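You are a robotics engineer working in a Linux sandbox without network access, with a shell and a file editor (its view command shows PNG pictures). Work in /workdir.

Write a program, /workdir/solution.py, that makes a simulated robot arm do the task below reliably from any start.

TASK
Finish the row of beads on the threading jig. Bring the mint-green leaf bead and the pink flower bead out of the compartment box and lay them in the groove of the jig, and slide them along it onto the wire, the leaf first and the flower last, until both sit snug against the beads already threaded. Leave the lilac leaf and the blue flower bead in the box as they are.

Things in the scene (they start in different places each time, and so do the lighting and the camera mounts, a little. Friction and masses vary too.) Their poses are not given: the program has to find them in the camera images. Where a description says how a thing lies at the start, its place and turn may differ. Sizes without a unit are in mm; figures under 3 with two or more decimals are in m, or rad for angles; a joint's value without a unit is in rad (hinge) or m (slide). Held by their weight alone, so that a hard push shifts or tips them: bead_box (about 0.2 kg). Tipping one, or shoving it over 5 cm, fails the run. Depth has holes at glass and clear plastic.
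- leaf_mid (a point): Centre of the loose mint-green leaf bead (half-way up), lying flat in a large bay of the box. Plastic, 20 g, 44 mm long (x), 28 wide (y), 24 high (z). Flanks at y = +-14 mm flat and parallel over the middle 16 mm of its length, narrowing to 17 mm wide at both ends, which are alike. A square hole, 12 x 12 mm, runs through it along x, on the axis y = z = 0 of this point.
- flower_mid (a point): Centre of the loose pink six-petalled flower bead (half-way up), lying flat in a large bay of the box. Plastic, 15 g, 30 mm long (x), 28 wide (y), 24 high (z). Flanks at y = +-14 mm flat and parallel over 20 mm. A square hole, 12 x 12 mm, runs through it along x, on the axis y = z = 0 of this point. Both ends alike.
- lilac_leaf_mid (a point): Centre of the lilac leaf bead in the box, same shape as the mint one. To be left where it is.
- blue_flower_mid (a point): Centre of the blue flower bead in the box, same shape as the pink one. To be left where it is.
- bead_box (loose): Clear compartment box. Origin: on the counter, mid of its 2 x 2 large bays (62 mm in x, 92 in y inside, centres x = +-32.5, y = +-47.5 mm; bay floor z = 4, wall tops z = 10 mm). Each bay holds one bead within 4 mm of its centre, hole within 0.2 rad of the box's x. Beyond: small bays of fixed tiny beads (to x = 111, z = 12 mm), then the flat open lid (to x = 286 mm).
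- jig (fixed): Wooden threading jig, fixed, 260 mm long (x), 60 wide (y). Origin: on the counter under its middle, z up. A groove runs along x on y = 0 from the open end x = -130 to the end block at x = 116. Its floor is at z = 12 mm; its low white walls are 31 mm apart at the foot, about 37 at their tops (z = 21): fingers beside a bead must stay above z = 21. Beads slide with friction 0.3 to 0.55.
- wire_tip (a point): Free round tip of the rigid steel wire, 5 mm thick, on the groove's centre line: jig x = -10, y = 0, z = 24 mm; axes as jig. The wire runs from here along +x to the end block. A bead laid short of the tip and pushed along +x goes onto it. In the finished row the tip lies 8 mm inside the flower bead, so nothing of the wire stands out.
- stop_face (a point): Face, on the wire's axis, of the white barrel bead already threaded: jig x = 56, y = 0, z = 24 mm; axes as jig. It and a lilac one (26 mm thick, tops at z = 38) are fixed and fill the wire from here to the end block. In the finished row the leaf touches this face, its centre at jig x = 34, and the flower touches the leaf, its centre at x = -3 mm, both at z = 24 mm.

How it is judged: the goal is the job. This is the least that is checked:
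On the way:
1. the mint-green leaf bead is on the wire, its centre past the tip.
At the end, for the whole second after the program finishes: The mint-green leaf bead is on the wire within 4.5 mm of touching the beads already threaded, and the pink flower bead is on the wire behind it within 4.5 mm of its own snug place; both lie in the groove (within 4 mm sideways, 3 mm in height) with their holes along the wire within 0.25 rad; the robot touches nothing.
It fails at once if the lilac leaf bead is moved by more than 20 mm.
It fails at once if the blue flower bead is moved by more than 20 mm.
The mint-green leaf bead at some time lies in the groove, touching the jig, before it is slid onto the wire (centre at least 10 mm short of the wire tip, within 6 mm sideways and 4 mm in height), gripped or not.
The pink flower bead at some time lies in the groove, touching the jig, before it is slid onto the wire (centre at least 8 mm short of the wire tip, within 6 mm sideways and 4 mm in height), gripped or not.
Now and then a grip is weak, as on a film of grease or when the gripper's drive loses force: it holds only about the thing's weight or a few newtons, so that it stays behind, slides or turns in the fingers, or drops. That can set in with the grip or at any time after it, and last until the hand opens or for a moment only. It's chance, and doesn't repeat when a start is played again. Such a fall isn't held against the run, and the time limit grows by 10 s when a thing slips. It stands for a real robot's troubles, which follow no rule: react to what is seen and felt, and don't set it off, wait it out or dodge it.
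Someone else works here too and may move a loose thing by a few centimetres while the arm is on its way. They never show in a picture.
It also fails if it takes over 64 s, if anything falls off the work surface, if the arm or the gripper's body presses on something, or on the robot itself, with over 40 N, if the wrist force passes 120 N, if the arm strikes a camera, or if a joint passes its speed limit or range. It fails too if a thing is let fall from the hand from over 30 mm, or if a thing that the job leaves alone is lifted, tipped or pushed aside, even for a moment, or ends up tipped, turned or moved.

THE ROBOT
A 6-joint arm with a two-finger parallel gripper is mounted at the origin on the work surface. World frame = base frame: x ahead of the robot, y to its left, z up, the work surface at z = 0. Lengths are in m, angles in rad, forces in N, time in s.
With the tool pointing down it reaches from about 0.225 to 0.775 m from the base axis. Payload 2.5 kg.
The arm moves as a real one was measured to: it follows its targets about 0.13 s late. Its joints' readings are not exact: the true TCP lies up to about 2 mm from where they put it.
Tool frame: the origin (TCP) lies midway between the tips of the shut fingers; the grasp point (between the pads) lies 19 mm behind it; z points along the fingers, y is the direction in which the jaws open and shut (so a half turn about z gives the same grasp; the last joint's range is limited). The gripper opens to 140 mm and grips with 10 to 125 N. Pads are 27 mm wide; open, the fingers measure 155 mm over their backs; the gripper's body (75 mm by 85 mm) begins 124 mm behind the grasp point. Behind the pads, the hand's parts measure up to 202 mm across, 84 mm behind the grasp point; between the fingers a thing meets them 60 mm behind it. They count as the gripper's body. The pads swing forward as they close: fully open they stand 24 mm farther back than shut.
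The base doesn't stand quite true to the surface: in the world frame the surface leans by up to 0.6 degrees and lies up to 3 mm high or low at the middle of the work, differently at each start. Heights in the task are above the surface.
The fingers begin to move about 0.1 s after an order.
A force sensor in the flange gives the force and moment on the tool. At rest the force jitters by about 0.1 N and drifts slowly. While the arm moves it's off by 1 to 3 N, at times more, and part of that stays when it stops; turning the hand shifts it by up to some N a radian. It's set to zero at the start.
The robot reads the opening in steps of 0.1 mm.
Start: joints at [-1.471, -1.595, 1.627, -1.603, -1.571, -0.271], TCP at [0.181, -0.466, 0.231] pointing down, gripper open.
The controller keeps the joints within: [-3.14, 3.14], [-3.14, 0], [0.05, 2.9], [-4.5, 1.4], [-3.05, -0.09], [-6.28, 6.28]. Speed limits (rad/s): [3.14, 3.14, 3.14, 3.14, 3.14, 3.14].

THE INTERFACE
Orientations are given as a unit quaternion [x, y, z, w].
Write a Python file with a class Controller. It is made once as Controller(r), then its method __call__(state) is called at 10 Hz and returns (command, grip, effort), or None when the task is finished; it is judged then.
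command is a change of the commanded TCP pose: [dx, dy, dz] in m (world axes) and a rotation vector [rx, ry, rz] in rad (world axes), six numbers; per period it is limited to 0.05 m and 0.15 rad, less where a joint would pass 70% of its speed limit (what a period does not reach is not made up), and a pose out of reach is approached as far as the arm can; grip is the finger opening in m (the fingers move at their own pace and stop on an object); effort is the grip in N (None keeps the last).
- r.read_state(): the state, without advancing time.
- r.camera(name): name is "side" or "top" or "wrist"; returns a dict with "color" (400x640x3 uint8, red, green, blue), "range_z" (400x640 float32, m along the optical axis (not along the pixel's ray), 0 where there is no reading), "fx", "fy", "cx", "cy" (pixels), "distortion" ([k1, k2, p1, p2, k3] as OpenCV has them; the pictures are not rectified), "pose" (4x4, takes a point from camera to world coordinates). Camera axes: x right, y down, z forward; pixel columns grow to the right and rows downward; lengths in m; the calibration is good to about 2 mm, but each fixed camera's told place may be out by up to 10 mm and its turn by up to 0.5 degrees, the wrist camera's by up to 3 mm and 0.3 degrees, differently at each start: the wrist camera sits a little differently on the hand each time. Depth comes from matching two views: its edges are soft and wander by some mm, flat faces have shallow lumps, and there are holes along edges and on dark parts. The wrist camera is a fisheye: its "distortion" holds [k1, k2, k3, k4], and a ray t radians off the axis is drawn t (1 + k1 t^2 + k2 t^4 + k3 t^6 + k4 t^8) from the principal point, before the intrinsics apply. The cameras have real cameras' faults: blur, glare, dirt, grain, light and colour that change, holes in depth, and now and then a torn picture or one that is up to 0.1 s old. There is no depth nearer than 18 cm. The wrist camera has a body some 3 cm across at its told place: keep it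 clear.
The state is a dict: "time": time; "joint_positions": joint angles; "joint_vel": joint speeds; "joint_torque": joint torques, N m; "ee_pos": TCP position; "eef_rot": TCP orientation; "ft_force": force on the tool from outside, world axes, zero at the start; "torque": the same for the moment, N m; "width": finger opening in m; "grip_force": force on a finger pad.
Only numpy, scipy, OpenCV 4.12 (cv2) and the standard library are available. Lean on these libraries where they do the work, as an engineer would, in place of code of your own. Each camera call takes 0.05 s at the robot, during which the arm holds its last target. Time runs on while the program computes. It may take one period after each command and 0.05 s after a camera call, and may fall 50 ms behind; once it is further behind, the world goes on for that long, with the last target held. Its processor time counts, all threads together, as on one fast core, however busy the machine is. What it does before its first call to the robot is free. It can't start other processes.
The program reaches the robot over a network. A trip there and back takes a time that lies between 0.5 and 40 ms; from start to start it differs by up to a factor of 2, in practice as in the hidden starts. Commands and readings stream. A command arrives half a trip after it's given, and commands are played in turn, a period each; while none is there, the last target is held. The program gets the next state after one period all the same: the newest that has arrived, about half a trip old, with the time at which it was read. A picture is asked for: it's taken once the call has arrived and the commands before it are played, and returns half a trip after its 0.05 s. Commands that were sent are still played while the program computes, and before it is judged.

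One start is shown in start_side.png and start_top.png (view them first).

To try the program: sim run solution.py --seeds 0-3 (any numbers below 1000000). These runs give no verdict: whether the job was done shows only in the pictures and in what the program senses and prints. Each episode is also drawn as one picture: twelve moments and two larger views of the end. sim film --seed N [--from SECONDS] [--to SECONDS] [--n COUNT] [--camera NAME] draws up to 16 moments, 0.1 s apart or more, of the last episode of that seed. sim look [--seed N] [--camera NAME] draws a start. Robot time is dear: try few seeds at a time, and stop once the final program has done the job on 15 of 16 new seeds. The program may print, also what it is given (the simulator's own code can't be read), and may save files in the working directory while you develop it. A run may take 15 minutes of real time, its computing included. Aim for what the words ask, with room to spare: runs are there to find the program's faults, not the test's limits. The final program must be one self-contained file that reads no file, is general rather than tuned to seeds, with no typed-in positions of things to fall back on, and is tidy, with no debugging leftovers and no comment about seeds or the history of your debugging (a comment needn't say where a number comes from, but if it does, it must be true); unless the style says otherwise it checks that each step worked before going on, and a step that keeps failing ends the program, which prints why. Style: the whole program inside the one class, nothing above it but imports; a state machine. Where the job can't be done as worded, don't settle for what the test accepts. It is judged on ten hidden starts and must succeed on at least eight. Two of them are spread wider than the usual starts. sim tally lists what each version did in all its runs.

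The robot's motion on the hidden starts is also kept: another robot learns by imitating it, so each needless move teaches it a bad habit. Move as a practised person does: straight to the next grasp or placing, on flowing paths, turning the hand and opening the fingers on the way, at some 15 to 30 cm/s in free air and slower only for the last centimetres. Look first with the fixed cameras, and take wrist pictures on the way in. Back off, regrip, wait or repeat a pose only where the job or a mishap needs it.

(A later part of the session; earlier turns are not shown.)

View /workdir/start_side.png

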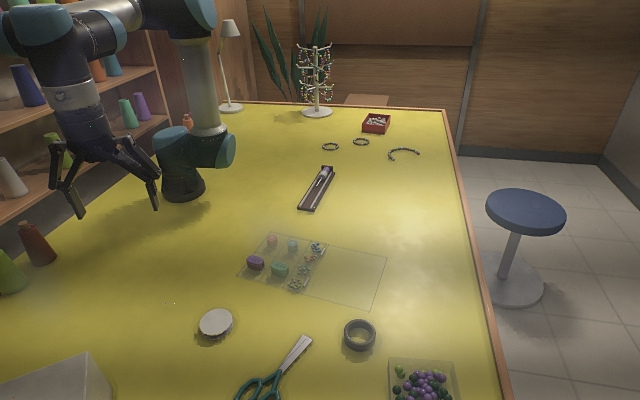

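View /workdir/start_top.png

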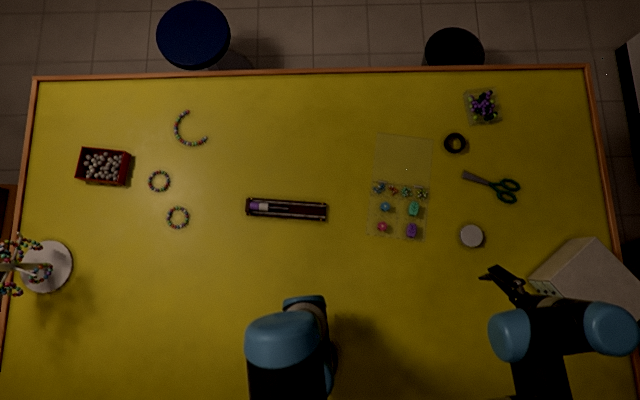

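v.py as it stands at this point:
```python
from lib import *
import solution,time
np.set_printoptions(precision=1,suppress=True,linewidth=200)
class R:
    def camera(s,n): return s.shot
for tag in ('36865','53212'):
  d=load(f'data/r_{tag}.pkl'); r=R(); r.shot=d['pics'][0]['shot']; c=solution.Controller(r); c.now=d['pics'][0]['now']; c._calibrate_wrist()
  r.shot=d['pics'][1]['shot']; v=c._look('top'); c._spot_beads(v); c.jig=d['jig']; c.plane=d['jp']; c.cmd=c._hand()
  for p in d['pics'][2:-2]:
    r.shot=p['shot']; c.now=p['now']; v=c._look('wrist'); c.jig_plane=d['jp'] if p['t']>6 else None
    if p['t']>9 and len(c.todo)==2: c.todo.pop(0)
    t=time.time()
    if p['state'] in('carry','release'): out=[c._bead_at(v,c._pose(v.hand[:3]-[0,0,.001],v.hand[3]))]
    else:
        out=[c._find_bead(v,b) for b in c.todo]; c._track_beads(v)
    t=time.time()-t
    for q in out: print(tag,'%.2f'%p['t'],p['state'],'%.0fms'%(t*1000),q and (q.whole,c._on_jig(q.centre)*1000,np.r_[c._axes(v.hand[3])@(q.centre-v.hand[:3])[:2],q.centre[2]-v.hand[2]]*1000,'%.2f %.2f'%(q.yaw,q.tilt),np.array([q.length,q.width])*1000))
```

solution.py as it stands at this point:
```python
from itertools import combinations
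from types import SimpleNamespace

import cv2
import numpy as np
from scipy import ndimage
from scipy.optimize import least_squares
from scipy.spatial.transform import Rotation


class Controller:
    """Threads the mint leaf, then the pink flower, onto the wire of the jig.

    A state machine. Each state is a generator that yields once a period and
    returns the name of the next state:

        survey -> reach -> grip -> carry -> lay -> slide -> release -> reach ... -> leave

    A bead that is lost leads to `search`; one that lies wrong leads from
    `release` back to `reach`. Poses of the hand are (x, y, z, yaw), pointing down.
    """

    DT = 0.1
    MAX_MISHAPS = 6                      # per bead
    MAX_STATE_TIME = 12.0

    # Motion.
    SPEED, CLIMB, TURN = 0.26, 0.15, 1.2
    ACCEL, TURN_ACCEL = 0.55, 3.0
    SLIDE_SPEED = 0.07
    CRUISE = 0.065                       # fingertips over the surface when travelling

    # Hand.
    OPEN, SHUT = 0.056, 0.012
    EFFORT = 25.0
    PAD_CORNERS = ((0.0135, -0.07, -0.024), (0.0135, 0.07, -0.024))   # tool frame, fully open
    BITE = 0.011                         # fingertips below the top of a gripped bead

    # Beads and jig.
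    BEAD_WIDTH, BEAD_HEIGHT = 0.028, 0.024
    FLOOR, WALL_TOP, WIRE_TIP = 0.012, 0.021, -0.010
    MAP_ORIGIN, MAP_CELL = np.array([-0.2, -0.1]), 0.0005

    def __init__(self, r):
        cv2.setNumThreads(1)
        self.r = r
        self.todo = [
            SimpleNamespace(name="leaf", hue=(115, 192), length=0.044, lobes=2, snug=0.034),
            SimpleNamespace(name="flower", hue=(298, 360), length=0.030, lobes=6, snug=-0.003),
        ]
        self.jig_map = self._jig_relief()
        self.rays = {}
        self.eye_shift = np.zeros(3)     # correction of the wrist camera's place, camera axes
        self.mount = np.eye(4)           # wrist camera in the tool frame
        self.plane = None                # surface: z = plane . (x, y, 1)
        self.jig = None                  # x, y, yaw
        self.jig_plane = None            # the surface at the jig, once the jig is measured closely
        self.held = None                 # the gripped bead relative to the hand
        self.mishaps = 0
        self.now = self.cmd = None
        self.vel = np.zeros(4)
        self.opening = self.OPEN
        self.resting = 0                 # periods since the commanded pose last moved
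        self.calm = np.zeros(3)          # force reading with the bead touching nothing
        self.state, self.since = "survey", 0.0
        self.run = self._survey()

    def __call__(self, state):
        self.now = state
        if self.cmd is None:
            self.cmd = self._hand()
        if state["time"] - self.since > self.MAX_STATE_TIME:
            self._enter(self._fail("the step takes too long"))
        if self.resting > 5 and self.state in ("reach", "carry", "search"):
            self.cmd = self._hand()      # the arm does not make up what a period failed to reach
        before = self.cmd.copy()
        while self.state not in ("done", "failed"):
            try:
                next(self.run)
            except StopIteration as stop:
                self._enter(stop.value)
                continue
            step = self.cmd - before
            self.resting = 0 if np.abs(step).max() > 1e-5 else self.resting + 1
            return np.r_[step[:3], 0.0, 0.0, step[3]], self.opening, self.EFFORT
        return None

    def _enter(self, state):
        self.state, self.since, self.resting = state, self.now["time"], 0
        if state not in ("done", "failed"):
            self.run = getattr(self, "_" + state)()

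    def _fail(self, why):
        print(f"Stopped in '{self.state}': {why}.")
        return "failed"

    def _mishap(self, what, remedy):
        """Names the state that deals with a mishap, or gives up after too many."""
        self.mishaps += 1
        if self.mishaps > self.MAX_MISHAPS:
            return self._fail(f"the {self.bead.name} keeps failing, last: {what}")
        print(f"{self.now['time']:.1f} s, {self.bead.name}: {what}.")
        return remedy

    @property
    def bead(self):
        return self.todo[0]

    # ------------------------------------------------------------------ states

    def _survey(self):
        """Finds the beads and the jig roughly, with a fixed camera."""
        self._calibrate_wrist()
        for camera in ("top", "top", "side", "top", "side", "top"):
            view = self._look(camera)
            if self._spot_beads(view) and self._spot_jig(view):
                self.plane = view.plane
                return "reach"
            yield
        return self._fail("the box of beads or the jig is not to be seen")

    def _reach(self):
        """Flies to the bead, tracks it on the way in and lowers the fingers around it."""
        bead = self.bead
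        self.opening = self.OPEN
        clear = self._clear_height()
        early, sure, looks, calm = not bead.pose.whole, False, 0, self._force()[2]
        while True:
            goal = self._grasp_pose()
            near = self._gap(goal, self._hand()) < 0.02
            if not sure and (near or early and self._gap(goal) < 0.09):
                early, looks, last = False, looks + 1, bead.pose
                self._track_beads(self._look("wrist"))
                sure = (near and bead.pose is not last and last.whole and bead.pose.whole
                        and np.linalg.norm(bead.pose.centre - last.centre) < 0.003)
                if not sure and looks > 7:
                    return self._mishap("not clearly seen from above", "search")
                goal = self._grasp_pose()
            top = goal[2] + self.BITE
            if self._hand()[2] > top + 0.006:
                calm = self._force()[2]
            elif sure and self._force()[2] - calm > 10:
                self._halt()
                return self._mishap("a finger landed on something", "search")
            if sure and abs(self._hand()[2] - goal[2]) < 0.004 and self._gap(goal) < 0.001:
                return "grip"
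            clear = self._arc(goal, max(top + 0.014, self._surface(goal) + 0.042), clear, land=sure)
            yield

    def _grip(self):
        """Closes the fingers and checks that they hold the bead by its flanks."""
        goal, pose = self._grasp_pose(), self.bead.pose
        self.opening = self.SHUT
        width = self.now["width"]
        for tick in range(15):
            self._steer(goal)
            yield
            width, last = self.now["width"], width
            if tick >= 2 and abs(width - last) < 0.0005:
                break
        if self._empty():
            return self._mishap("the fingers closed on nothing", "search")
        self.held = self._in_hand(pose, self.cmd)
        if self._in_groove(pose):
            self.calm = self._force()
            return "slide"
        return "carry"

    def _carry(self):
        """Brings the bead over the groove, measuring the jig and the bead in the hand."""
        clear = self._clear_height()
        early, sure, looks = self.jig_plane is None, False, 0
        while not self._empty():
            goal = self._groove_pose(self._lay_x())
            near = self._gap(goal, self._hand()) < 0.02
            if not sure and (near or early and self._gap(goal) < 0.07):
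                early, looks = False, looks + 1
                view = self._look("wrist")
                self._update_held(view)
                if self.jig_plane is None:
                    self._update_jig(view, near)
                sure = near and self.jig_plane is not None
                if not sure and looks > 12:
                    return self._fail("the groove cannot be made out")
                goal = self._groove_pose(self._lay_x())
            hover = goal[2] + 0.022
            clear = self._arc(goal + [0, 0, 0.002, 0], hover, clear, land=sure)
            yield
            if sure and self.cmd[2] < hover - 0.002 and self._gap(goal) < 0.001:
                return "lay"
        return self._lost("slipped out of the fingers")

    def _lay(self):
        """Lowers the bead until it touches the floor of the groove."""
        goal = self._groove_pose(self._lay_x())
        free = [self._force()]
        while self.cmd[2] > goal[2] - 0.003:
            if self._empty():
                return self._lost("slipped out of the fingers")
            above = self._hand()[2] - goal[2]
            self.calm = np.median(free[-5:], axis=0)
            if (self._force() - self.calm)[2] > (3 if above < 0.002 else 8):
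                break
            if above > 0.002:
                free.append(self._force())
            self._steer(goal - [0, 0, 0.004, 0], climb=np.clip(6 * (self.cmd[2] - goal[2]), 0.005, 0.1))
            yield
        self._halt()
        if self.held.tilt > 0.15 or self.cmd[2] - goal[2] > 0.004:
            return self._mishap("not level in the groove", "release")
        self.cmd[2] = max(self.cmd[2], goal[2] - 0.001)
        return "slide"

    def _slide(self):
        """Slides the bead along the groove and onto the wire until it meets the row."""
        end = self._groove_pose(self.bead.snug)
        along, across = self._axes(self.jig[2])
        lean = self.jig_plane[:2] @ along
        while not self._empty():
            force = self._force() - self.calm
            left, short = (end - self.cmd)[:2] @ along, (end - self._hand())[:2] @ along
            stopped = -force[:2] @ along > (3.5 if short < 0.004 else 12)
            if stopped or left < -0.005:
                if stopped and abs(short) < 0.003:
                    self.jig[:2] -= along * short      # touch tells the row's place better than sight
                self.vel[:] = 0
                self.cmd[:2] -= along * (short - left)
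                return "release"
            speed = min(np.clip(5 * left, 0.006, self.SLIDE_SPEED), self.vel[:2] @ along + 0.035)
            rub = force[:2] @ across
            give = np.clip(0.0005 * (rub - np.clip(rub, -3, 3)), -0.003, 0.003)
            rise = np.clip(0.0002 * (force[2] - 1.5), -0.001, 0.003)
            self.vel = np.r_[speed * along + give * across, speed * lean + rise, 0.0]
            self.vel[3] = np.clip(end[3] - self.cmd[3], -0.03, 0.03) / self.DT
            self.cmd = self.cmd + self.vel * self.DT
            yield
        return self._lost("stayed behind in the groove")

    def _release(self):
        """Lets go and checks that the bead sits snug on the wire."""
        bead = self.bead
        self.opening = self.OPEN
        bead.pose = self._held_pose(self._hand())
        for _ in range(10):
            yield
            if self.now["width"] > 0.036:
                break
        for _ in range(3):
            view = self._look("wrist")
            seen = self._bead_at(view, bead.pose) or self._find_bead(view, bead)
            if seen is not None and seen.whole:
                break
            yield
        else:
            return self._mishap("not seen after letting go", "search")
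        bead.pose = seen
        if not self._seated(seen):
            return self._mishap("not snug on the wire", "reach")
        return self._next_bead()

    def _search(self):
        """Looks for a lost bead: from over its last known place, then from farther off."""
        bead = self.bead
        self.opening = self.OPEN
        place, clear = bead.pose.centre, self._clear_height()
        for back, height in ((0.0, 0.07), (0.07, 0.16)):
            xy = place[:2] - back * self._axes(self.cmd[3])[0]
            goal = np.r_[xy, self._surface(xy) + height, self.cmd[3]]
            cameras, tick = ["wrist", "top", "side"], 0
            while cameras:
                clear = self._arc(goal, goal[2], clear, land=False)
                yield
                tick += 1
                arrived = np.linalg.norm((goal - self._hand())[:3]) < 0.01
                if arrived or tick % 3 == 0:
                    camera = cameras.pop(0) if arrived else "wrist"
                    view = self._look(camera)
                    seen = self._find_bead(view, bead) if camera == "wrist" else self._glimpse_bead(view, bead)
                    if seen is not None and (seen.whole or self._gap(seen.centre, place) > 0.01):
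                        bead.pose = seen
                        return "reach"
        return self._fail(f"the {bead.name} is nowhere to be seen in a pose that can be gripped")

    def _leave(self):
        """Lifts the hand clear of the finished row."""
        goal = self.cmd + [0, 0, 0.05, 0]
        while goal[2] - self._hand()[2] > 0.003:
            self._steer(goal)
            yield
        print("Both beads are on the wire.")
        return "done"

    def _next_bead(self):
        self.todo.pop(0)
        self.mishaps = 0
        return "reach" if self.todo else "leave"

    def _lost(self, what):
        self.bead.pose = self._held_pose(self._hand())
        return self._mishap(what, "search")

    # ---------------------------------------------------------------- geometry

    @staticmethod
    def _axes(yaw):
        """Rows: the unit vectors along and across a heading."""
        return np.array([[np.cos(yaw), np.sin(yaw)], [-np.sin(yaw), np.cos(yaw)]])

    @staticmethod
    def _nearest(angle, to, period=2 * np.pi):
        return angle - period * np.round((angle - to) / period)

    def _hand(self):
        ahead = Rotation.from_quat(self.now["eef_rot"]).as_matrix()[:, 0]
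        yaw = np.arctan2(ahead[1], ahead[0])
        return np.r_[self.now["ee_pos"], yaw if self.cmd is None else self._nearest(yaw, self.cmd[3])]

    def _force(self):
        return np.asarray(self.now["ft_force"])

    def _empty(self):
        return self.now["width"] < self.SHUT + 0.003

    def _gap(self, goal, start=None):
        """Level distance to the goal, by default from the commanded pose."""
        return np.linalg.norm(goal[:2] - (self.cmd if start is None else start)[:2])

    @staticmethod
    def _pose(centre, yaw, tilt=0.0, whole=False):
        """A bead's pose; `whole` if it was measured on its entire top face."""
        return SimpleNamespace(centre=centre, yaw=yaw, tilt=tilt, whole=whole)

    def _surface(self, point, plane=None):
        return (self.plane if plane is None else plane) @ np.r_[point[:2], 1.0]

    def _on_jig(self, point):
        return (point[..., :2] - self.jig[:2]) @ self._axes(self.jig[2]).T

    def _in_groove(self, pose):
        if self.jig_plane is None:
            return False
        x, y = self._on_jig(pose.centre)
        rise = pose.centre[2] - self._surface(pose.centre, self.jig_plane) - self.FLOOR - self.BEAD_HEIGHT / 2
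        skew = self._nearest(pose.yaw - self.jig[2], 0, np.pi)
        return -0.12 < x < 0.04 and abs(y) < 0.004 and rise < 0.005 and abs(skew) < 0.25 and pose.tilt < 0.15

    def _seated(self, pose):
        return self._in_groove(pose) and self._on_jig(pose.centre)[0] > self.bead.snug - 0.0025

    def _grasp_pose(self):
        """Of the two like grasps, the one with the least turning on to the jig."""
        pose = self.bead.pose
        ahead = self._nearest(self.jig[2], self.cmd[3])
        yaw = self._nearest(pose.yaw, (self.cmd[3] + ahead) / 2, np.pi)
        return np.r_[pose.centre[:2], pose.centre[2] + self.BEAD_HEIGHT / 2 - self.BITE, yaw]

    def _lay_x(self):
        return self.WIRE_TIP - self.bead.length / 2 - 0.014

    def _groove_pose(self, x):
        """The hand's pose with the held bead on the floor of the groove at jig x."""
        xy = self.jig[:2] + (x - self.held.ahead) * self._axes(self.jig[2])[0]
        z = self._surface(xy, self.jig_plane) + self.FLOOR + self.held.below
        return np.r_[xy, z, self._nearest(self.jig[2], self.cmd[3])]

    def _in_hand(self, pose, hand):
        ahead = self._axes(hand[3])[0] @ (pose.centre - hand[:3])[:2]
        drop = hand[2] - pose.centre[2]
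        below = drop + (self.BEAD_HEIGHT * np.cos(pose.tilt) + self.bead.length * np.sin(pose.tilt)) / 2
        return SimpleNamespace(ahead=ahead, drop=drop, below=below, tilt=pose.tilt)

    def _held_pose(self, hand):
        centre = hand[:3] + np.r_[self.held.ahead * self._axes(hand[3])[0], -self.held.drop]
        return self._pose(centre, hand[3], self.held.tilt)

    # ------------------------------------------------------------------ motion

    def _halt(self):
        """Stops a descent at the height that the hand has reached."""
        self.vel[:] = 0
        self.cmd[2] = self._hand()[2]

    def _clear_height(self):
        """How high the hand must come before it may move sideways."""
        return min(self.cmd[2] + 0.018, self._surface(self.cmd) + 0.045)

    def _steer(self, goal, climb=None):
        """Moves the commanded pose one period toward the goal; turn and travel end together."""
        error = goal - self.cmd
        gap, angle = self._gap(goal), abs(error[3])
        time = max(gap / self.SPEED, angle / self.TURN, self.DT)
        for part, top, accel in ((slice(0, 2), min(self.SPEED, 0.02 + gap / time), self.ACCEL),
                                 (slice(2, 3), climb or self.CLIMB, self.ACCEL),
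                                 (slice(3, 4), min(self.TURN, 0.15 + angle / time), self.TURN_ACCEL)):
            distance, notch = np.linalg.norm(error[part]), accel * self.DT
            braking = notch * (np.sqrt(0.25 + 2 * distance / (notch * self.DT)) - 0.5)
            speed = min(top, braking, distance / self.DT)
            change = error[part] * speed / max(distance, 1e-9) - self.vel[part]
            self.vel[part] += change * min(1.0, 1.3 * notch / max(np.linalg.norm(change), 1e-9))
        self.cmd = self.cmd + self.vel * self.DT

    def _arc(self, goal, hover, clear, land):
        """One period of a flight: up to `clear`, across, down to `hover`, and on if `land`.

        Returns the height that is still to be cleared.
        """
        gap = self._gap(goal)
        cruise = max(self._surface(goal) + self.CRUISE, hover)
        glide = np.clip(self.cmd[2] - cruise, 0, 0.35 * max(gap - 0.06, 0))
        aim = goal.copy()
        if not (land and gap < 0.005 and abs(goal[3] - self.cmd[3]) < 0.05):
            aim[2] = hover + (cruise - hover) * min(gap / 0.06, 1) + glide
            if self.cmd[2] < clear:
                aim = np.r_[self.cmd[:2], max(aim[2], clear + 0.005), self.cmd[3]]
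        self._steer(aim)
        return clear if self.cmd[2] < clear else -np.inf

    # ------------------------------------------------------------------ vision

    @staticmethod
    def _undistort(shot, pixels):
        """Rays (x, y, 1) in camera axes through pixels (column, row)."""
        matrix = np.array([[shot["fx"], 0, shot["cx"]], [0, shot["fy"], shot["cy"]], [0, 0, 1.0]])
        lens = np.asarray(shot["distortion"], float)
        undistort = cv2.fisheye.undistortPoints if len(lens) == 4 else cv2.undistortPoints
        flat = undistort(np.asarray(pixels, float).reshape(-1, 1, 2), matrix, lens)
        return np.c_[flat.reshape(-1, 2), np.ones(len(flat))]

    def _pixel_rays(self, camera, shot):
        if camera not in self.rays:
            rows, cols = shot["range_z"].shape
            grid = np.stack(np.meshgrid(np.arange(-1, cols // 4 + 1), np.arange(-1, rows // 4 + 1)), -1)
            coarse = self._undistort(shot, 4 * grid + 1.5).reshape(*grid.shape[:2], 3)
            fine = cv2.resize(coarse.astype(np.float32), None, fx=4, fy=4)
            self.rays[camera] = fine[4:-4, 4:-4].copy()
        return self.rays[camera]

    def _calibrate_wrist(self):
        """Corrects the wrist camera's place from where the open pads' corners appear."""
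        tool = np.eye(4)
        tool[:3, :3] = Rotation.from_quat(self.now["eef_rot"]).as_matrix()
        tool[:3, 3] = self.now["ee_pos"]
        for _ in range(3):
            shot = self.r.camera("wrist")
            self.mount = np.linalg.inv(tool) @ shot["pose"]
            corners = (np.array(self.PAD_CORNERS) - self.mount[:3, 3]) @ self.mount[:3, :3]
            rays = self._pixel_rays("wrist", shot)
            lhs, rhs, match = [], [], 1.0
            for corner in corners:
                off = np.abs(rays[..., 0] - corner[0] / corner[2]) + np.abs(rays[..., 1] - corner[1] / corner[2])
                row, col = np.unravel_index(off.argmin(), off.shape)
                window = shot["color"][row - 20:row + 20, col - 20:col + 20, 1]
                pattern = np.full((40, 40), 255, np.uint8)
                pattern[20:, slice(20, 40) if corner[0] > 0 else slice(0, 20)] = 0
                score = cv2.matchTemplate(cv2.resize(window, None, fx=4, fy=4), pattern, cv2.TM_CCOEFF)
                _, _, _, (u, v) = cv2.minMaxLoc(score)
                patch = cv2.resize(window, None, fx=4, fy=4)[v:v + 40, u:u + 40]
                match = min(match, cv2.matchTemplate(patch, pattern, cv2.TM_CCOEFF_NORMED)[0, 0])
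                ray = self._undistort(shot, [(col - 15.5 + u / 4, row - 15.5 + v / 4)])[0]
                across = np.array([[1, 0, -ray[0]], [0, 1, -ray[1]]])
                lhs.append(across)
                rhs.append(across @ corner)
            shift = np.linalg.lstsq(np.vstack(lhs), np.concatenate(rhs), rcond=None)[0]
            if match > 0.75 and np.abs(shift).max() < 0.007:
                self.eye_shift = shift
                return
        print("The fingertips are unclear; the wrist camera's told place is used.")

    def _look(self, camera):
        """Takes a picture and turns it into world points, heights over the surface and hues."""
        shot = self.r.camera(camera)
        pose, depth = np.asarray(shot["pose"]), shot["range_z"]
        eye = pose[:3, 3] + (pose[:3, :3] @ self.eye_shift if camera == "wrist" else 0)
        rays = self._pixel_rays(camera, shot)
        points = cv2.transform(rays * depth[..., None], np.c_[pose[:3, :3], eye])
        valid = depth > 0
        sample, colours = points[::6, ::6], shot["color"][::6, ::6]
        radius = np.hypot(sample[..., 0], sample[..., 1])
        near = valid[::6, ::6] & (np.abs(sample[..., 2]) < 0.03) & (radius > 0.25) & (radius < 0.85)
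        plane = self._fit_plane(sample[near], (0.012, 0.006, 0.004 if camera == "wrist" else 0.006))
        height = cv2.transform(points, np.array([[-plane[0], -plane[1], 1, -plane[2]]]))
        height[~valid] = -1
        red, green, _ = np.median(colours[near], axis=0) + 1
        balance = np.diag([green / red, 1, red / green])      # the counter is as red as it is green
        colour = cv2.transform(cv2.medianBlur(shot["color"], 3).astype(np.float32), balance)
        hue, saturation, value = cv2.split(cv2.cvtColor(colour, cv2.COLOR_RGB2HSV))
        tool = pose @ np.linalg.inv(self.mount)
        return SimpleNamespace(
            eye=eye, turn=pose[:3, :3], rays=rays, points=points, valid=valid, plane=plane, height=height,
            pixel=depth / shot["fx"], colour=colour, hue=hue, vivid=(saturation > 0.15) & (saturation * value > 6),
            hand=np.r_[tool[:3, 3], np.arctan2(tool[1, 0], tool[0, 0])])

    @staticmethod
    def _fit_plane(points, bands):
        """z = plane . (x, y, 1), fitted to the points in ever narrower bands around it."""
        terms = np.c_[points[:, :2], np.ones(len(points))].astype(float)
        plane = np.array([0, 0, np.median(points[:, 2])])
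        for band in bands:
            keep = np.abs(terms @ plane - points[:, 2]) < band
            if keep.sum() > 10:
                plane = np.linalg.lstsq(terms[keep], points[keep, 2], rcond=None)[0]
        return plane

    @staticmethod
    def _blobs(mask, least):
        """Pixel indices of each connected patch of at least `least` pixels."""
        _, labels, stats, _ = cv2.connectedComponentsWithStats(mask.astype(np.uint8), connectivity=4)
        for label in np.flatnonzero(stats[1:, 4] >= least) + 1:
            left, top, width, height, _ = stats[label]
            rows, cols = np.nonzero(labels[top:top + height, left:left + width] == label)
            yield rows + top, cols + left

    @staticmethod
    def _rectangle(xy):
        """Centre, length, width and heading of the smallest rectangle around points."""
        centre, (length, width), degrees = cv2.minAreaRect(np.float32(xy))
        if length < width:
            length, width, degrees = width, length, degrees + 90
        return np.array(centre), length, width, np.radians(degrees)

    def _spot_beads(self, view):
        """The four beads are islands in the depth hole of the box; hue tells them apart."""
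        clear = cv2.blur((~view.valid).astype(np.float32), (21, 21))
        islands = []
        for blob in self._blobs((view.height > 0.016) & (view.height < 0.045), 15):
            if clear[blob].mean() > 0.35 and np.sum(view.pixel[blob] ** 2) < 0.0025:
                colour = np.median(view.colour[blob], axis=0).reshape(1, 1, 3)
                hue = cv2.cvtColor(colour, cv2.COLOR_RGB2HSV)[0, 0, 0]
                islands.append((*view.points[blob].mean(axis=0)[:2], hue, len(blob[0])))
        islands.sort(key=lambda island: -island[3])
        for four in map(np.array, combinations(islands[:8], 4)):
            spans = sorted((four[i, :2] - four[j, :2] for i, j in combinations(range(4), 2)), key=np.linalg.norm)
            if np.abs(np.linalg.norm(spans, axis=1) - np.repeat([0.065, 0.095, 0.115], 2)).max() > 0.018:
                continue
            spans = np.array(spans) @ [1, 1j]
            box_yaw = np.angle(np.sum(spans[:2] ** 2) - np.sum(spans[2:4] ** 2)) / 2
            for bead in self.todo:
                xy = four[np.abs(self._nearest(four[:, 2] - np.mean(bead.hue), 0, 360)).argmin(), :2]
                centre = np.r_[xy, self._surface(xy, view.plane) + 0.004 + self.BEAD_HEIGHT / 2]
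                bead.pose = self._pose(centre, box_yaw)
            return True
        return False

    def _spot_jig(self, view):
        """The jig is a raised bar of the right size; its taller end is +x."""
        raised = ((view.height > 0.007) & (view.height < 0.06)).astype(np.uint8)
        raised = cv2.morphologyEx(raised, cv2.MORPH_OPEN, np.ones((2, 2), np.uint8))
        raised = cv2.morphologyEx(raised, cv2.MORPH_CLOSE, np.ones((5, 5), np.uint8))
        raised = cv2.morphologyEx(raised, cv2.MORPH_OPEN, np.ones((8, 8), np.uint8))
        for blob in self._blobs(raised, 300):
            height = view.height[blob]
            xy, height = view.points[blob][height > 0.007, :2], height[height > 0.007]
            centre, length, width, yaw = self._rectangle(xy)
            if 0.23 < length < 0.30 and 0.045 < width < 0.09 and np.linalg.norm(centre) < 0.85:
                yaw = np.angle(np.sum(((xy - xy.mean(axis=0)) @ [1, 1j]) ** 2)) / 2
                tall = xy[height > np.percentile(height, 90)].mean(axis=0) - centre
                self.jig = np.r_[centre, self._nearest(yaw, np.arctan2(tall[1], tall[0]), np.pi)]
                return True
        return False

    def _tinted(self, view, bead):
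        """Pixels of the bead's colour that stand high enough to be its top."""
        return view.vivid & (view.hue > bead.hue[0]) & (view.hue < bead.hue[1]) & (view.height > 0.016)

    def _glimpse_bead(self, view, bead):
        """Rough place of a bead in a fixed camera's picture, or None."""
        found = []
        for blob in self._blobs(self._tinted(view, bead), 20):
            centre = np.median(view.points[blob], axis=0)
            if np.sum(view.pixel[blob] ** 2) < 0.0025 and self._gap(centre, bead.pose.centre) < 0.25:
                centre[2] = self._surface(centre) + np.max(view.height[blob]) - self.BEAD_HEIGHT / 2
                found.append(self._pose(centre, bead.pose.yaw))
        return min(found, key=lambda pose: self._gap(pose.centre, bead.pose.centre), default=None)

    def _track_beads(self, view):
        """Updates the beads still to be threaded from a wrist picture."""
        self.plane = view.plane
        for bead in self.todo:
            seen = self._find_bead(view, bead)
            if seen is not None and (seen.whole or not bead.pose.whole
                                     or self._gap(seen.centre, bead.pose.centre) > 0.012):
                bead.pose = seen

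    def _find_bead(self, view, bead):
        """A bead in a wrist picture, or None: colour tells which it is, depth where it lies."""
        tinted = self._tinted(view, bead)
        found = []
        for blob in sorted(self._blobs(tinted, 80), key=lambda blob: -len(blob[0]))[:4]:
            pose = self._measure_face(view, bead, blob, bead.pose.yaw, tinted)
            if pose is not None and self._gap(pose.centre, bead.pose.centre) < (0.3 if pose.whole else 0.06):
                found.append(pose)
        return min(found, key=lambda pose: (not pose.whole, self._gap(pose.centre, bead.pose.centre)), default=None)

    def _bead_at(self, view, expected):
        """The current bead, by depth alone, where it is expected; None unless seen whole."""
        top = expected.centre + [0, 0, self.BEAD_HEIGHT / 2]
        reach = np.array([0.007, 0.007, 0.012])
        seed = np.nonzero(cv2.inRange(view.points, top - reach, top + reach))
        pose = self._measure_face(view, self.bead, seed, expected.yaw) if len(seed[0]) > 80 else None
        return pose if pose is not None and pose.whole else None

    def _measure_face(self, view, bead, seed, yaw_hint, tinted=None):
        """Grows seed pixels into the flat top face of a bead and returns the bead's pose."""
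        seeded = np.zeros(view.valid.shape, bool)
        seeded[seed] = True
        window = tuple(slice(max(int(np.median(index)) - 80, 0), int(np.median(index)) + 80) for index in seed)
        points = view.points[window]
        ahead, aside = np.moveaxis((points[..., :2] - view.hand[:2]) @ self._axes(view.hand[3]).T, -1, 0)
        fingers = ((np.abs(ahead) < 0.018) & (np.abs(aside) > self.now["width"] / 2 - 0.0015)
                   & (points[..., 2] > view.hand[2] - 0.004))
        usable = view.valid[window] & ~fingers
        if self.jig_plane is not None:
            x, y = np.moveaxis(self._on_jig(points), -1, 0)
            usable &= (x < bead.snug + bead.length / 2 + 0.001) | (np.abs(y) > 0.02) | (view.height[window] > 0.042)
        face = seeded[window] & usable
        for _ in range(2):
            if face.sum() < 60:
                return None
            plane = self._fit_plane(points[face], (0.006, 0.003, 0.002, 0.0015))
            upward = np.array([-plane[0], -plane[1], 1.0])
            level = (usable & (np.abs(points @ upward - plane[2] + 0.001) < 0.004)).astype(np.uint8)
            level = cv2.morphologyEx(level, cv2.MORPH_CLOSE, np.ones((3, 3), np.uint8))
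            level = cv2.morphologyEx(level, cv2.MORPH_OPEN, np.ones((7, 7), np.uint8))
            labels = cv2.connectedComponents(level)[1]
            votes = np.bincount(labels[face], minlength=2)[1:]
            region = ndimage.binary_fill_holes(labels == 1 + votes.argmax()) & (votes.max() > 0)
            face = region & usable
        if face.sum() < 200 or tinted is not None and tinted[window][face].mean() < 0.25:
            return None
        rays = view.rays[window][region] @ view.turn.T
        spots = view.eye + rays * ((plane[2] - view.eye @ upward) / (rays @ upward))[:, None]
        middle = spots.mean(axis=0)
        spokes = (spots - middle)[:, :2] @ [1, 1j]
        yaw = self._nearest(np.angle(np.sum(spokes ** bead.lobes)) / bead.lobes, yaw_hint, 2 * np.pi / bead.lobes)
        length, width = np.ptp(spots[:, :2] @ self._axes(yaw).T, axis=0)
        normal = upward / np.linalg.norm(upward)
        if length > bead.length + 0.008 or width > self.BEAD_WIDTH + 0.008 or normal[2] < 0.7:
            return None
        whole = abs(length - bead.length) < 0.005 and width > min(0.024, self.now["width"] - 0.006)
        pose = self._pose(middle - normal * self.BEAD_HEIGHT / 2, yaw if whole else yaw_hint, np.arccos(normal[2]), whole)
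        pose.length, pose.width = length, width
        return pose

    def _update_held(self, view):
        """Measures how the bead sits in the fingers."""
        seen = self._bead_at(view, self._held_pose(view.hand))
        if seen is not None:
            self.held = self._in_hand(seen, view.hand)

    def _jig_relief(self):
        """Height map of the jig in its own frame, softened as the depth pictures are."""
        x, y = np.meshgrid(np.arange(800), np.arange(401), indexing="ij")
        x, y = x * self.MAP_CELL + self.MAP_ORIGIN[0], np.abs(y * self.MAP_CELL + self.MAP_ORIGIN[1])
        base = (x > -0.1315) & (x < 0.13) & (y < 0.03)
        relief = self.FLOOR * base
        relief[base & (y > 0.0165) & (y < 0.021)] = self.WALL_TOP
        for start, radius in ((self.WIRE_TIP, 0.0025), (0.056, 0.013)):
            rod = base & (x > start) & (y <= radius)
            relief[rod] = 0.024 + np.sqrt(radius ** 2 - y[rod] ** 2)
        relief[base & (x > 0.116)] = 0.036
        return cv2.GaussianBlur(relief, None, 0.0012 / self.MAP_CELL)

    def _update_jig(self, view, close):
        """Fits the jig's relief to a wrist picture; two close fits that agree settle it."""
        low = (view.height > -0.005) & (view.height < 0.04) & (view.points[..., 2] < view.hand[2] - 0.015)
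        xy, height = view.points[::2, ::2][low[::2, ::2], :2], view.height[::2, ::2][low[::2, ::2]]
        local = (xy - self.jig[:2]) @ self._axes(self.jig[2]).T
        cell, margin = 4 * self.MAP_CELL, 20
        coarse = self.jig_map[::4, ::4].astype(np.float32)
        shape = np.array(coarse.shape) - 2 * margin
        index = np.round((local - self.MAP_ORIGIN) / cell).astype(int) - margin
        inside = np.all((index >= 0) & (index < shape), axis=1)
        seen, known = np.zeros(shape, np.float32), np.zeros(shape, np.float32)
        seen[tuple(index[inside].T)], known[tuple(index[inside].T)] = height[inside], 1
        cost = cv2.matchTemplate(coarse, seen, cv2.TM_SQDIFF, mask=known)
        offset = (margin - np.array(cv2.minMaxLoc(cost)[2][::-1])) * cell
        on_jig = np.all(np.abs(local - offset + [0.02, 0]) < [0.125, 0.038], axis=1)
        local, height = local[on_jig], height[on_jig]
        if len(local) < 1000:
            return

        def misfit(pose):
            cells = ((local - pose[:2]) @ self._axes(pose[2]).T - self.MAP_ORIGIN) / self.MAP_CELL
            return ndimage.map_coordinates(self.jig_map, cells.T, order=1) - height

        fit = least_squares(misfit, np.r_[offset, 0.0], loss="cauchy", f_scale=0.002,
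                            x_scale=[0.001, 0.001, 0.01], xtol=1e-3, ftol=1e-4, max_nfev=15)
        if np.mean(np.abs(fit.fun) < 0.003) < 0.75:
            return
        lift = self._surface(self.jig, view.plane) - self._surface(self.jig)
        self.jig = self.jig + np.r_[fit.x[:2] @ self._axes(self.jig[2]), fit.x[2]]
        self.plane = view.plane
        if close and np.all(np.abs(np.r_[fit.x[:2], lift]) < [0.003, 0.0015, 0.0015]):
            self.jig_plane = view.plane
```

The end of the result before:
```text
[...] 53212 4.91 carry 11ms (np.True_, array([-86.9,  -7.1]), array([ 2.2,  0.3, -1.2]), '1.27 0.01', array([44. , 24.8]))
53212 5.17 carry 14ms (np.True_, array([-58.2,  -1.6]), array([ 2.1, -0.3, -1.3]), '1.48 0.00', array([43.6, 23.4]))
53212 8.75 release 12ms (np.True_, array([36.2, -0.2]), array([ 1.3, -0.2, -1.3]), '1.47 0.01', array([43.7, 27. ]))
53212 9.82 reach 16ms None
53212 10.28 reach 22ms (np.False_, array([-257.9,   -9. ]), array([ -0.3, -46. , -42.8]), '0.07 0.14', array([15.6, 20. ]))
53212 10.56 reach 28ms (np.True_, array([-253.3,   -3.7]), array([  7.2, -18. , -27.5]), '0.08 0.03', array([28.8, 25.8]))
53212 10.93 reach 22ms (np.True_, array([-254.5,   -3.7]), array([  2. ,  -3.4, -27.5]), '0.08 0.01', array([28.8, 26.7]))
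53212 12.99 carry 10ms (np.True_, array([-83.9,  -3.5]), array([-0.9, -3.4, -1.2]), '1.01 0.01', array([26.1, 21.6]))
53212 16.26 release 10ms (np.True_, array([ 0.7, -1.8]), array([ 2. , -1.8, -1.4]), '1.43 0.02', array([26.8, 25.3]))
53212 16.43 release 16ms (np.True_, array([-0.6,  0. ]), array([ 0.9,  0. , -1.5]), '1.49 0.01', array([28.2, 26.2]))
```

```bash
cd /workdir; cat > edlib.py <<'E'
s=open('solution.py').read()
def between(a,b,new):
    global s
    i=s.index(a); j=s.index(b,i); s=s[:i]+new+s[j:]
def rep(a,b):
    global s
    assert s.count(a)==1,(a,s.count(a)); s=s.replace(a,b)
def save(): open('solution.py','w').write(s)
E
cat > ed.py <<'E'
from edlib import *
rep('length=0.044, lobes=2,','length=0.044, area=0.00109, lobes=2,')
rep('length=0.030, lobes=6,','length=0.030, area=0.00060, lobes=6,')
rep('''                bead.pose = self._pose(centre, box_yaw)''','''                bead.pose, bead.heading = self._pose(centre, box_yaw), box_yaw''')
rep('''        self.held = self._in_hand(pose, self.cmd)
''','''        self.held = self._in_hand(pose, self.cmd)
''')
rep('''        self.bead.pose = self._held_pose(self._hand())
        return self._mishap(what, "search")''','''        self._put_down()
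        return self._mishap(what, "search")

    def _put_down(self):
        """Notes where the bead left the hand, and which way its hole pointed."""
        self.bead.pose = self._held_pose(self._hand())
        self.bead.heading = self.bead.pose.yaw''')
rep('''        bead.pose = self._held_pose(self._hand())
        for _''','''        self._put_down()
        for _''')
rep('''            seen = self._bead_at(view, bead.pose) or self._find_bead(view, bead)
            if seen is not None and seen.whole:
''','''            seen = self._bead_at(view, bead.pose)
            if seen is not None:
''')
rep('self._measure_face(view, bead, blob, bead.pose.yaw, tinted)','self._measure_face(view, bead, blob, bead.heading, tinted)')
rep('where it is expected; None unless seen whole.','where it is expected; None unless seen from end to end.')
rep('return pose if pose is not None and pose.whole else None','return pose if pose is not None and abs(pose.length - self.bead.length) < 0.005 else None')
rep('''            level = cv2.morphologyEx(level, cv2.MORPH_CLOSE, np.ones((3, 3), np.uint8))
            level = cv2.morphologyEx(level, cv2.MORPH_OPEN, np.ones((7, 7), np.uint8))
''','''            level |= cv2.morphologyEx(level, cv2.MORPH_CLOSE, disc) & ~view.valid[window]
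            level = cv2.morphologyEx(level, cv2.MORPH_OPEN, disc)
''')
rep('''        face = seeded[window] & usable
''','''        face = seeded[window] & usable
        disc = cv2.getStructuringElement(cv2.MORPH_ELLIPSE, (9, 9))
''')
between('        whole = abs(length','        return pose\n\n    def _update_held','''        area = np.sum(view.pixel[window][face] ** 2) * region.sum() / face.sum()
        rim = cv2.dilate(region.astype(np.uint8), disc).astype(bool)
        hidden = np.sum(rim & fingers & view.valid[window]) > 5
        whole = not hidden and abs(length - bead.length) < 0.005 and area > 0.85 * bead.area
        pose = self._pose(middle - normal * self.BEAD_HEIGHT / 2, yaw if whole else yaw_hint, np.arccos(normal[2]), whole)
        pose.length, pose.width, pose.area = length, width, area
''')
save()
E
python3 ed.py; sed -i 's/q.length,q.width\]/q.length,q.width,q.area*1000]/' v.py; python3 v.py | cut -c1-170 | sed 's/array//g'
```

```text
36865 1.23 reach 64ms (np.True_, ([-261.1,  110.2]), ([ 54.3, 105.8, -90.6]), '-0.32 0.01', ([ 44.2,  29.4, 946.4]))
36865 1.23 reach 64ms (np.False_, ([-276.8,   54.5]), ([110.8, 118.3, -90.4]), '-0.10 0.02', ([ 29.1,  29. , 490.1]))
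36865 1.60 reach 92ms (False, ([-260.7,  109.9]), ([ 23. ,  36.2, -57.3]), '-0.10 0.02', ([  43.7,   29. , 1049.8]))
36865 1.60 reach 92ms (np.True_, ([-275.9,   53.3]), ([ 81.2,  43.1, -57.3]), '-0.20 0.03', ([ 29.1,  27.2, 550.3]))
36865 1.97 reach 112ms (np.True_, ([-260.8,  109.6]), ([  2.3,   4.3, -31. ]), '-0.27 0.02', ([  44.5,   27.9, 1049.5]))
36865 1.97 reach 112ms (np.True_, ([-275.9,   53.8]), ([ 58.7,  16.7, -30.9]), '-0.18 0.01', ([ 28.9,  27.6, 588. ]))
36865 3.93 carry 13ms (False, ([-152.3,   52.2]), ([ 0.6,  0.3, -1.2]), '0.34 0.02', ([ 46.1,  23.7, 905.7]))
36865 4.30 carry 15ms (False, ([-82.4,  16.9]), ([ 0.7,  0.2, -1.1]), '0.73 0.01', ([ 44.9,  23.6, 897.7]))
36865 4.67 carry 14ms (False, ([-48.,   1.]), ([ 0.5,  0. , -1.1]), '1.12 0.01', ([ 45.8,  24.2, 899.3]))
36865 8.14 release 16ms (np.True_, ([34.6,  0.3]), ([-0. ,  0.3, -1.6]), '1.71 0.01', ([ 46.2,  27.7, 999.7]))
36865 9.41 reach 26ms (False, ([-274.9,   61.5]), ([-35.1, 103.7, -48.8]), '-0.10 0.11', ([ 15.9,  21.8, 155.2]))
36865 9.78 reach 44ms (False, ([-272.3,   57.1]), ([  3.2,  31.7, -45.5]), '-0.10 0.02', ([ 27.8,  25.4, 314.5]))
36865 10.04 reach 30ms (np.True_, ([-275.8,   55. ]), ([  0.6,   7.1, -33.1]), '-0.20 0.03', ([ 29.9,  27. , 613.1]))
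36865 11.82 search 33ms (np.True_, ([-276.1,   55. ]), ([ -2.9,  13. , -73.9]), '-0.23 0.02', ([ 29.4,  27.4, 610.3]))
36865 11.82 reach 30ms (np.True_, ([-276.2,   54.5]), ([ -2.5,   8.9, -74. ]), '-0.21 0.03', ([ 28.5,  27.6, 595.4]))
36865 14.35 carry 12ms (False, ([-79.2,   9.4]), ([ 1.3,  0. , -1.1]), '1.96 0.02', ([ 30. ,  23.6, 518.4]))
36865 17.12 release 11ms (np.True_, ([-3.3,  0.3]), ([ 0.3,  0.3, -0.9]), '1.73 0.01', ([ 31.3,  25.8, 547.6]))
53212 1.93 reach 94ms (np.True_, ([-337. ,  -81.9]), ([ 96.1,  49. , -72.6]), '0.12 0.00', ([  44.1,   30.1, 1012.4]))
53212 1.93 reach 94ms (np.False_, ([-256.5,   -3.3]), ([ 21. , 132.8, -72.5]), '0.10 0.01', ([ 29.4,  28.2, 484.7]))
53212 2.30 reach 86ms (np.True_, ([-336.1,  -82.6]), ([ 32.7,   9.7, -48.5]), '0.09 0.01', ([  44.3,   27.3, 1068.2]))
53212 2.30 reach 86ms (False, ([-254.2,   -6.9]), ([-28.6, 102.9, -48.5]), '0.10 0.04', ([ 21.1,  30. , 359.8]))
53212 2.57 reach 39ms (np.True_, ([-335.9,  -82.9]), ([  6.6,   2. , -33.6]), '0.12 0.00', ([  43.9,   27.4, 1043.4]))
53212 2.57 reach 39ms None
53212 4.64 carry 11ms (False, ([-137.5,  -20.7]), ([ 1.7,  0.1, -1.3]), '1.12 0.00', ([ 44.1,  23.7, 882.9]))
53212 4.91 carry 11ms (False, ([-87.2,  -7.2]), ([ 1.9,  0.2, -1.2]), '1.35 0.01', ([ 44.7,  24.4, 859.7]))
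53212 5.17 carry 12ms (False, ([-58.8,  -1.2]), ([ 1.4,  0.1, -1.3]), '1.48 0.00', ([ 44.9,  23.7, 893.7]))
53212 8.75 release 11ms (np.True_, ([36. , -0.2]), ([ 1.1, -0.2, -1.3]), '1.47 0.01', ([ 44.6,  26.9, 949.5]))
53212 9.82 reach 11ms None
53212 10.28 reach 18ms (False, ([-257.8,   -9.3]), ([ -0. , -46. , -42.8]), '0.10 0.14', ([ 15.9,  18.6, 170.6]))
53212 10.56 reach 21ms (False, ([-253.3,   -3.7]), ([  7.3, -18. , -27.5]), '0.10 0.03', ([ 29.2,  26.5, 544.8]))
53212 10.93 reach 21ms (np.True_, ([-254.4,   -3.7]), ([  2. ,  -3.3, -27.5]), '0.07 0.01', ([ 29.3,  27. , 582.6]))
53212 12.99 carry 13ms (False, ([-80.5,  -1.7]), ([ 1. , -0. , -1.2]), '0.93 0.01', ([ 28.6,  23.3, 488.1]))
53212 16.26 release 11ms (np.True_, ([-0.9, -0.3]), ([ 0.4, -0.3, -1.5]), '1.50 0.00', ([ 29.4,  26.2, 533. ]))
53212 16.43 release 11ms (np.True_, ([-0.8, -0. ]), ([ 0.6, -0. , -1.5]), '1.51 0.01', ([ 28.7,  26.2, 529.4]))
```

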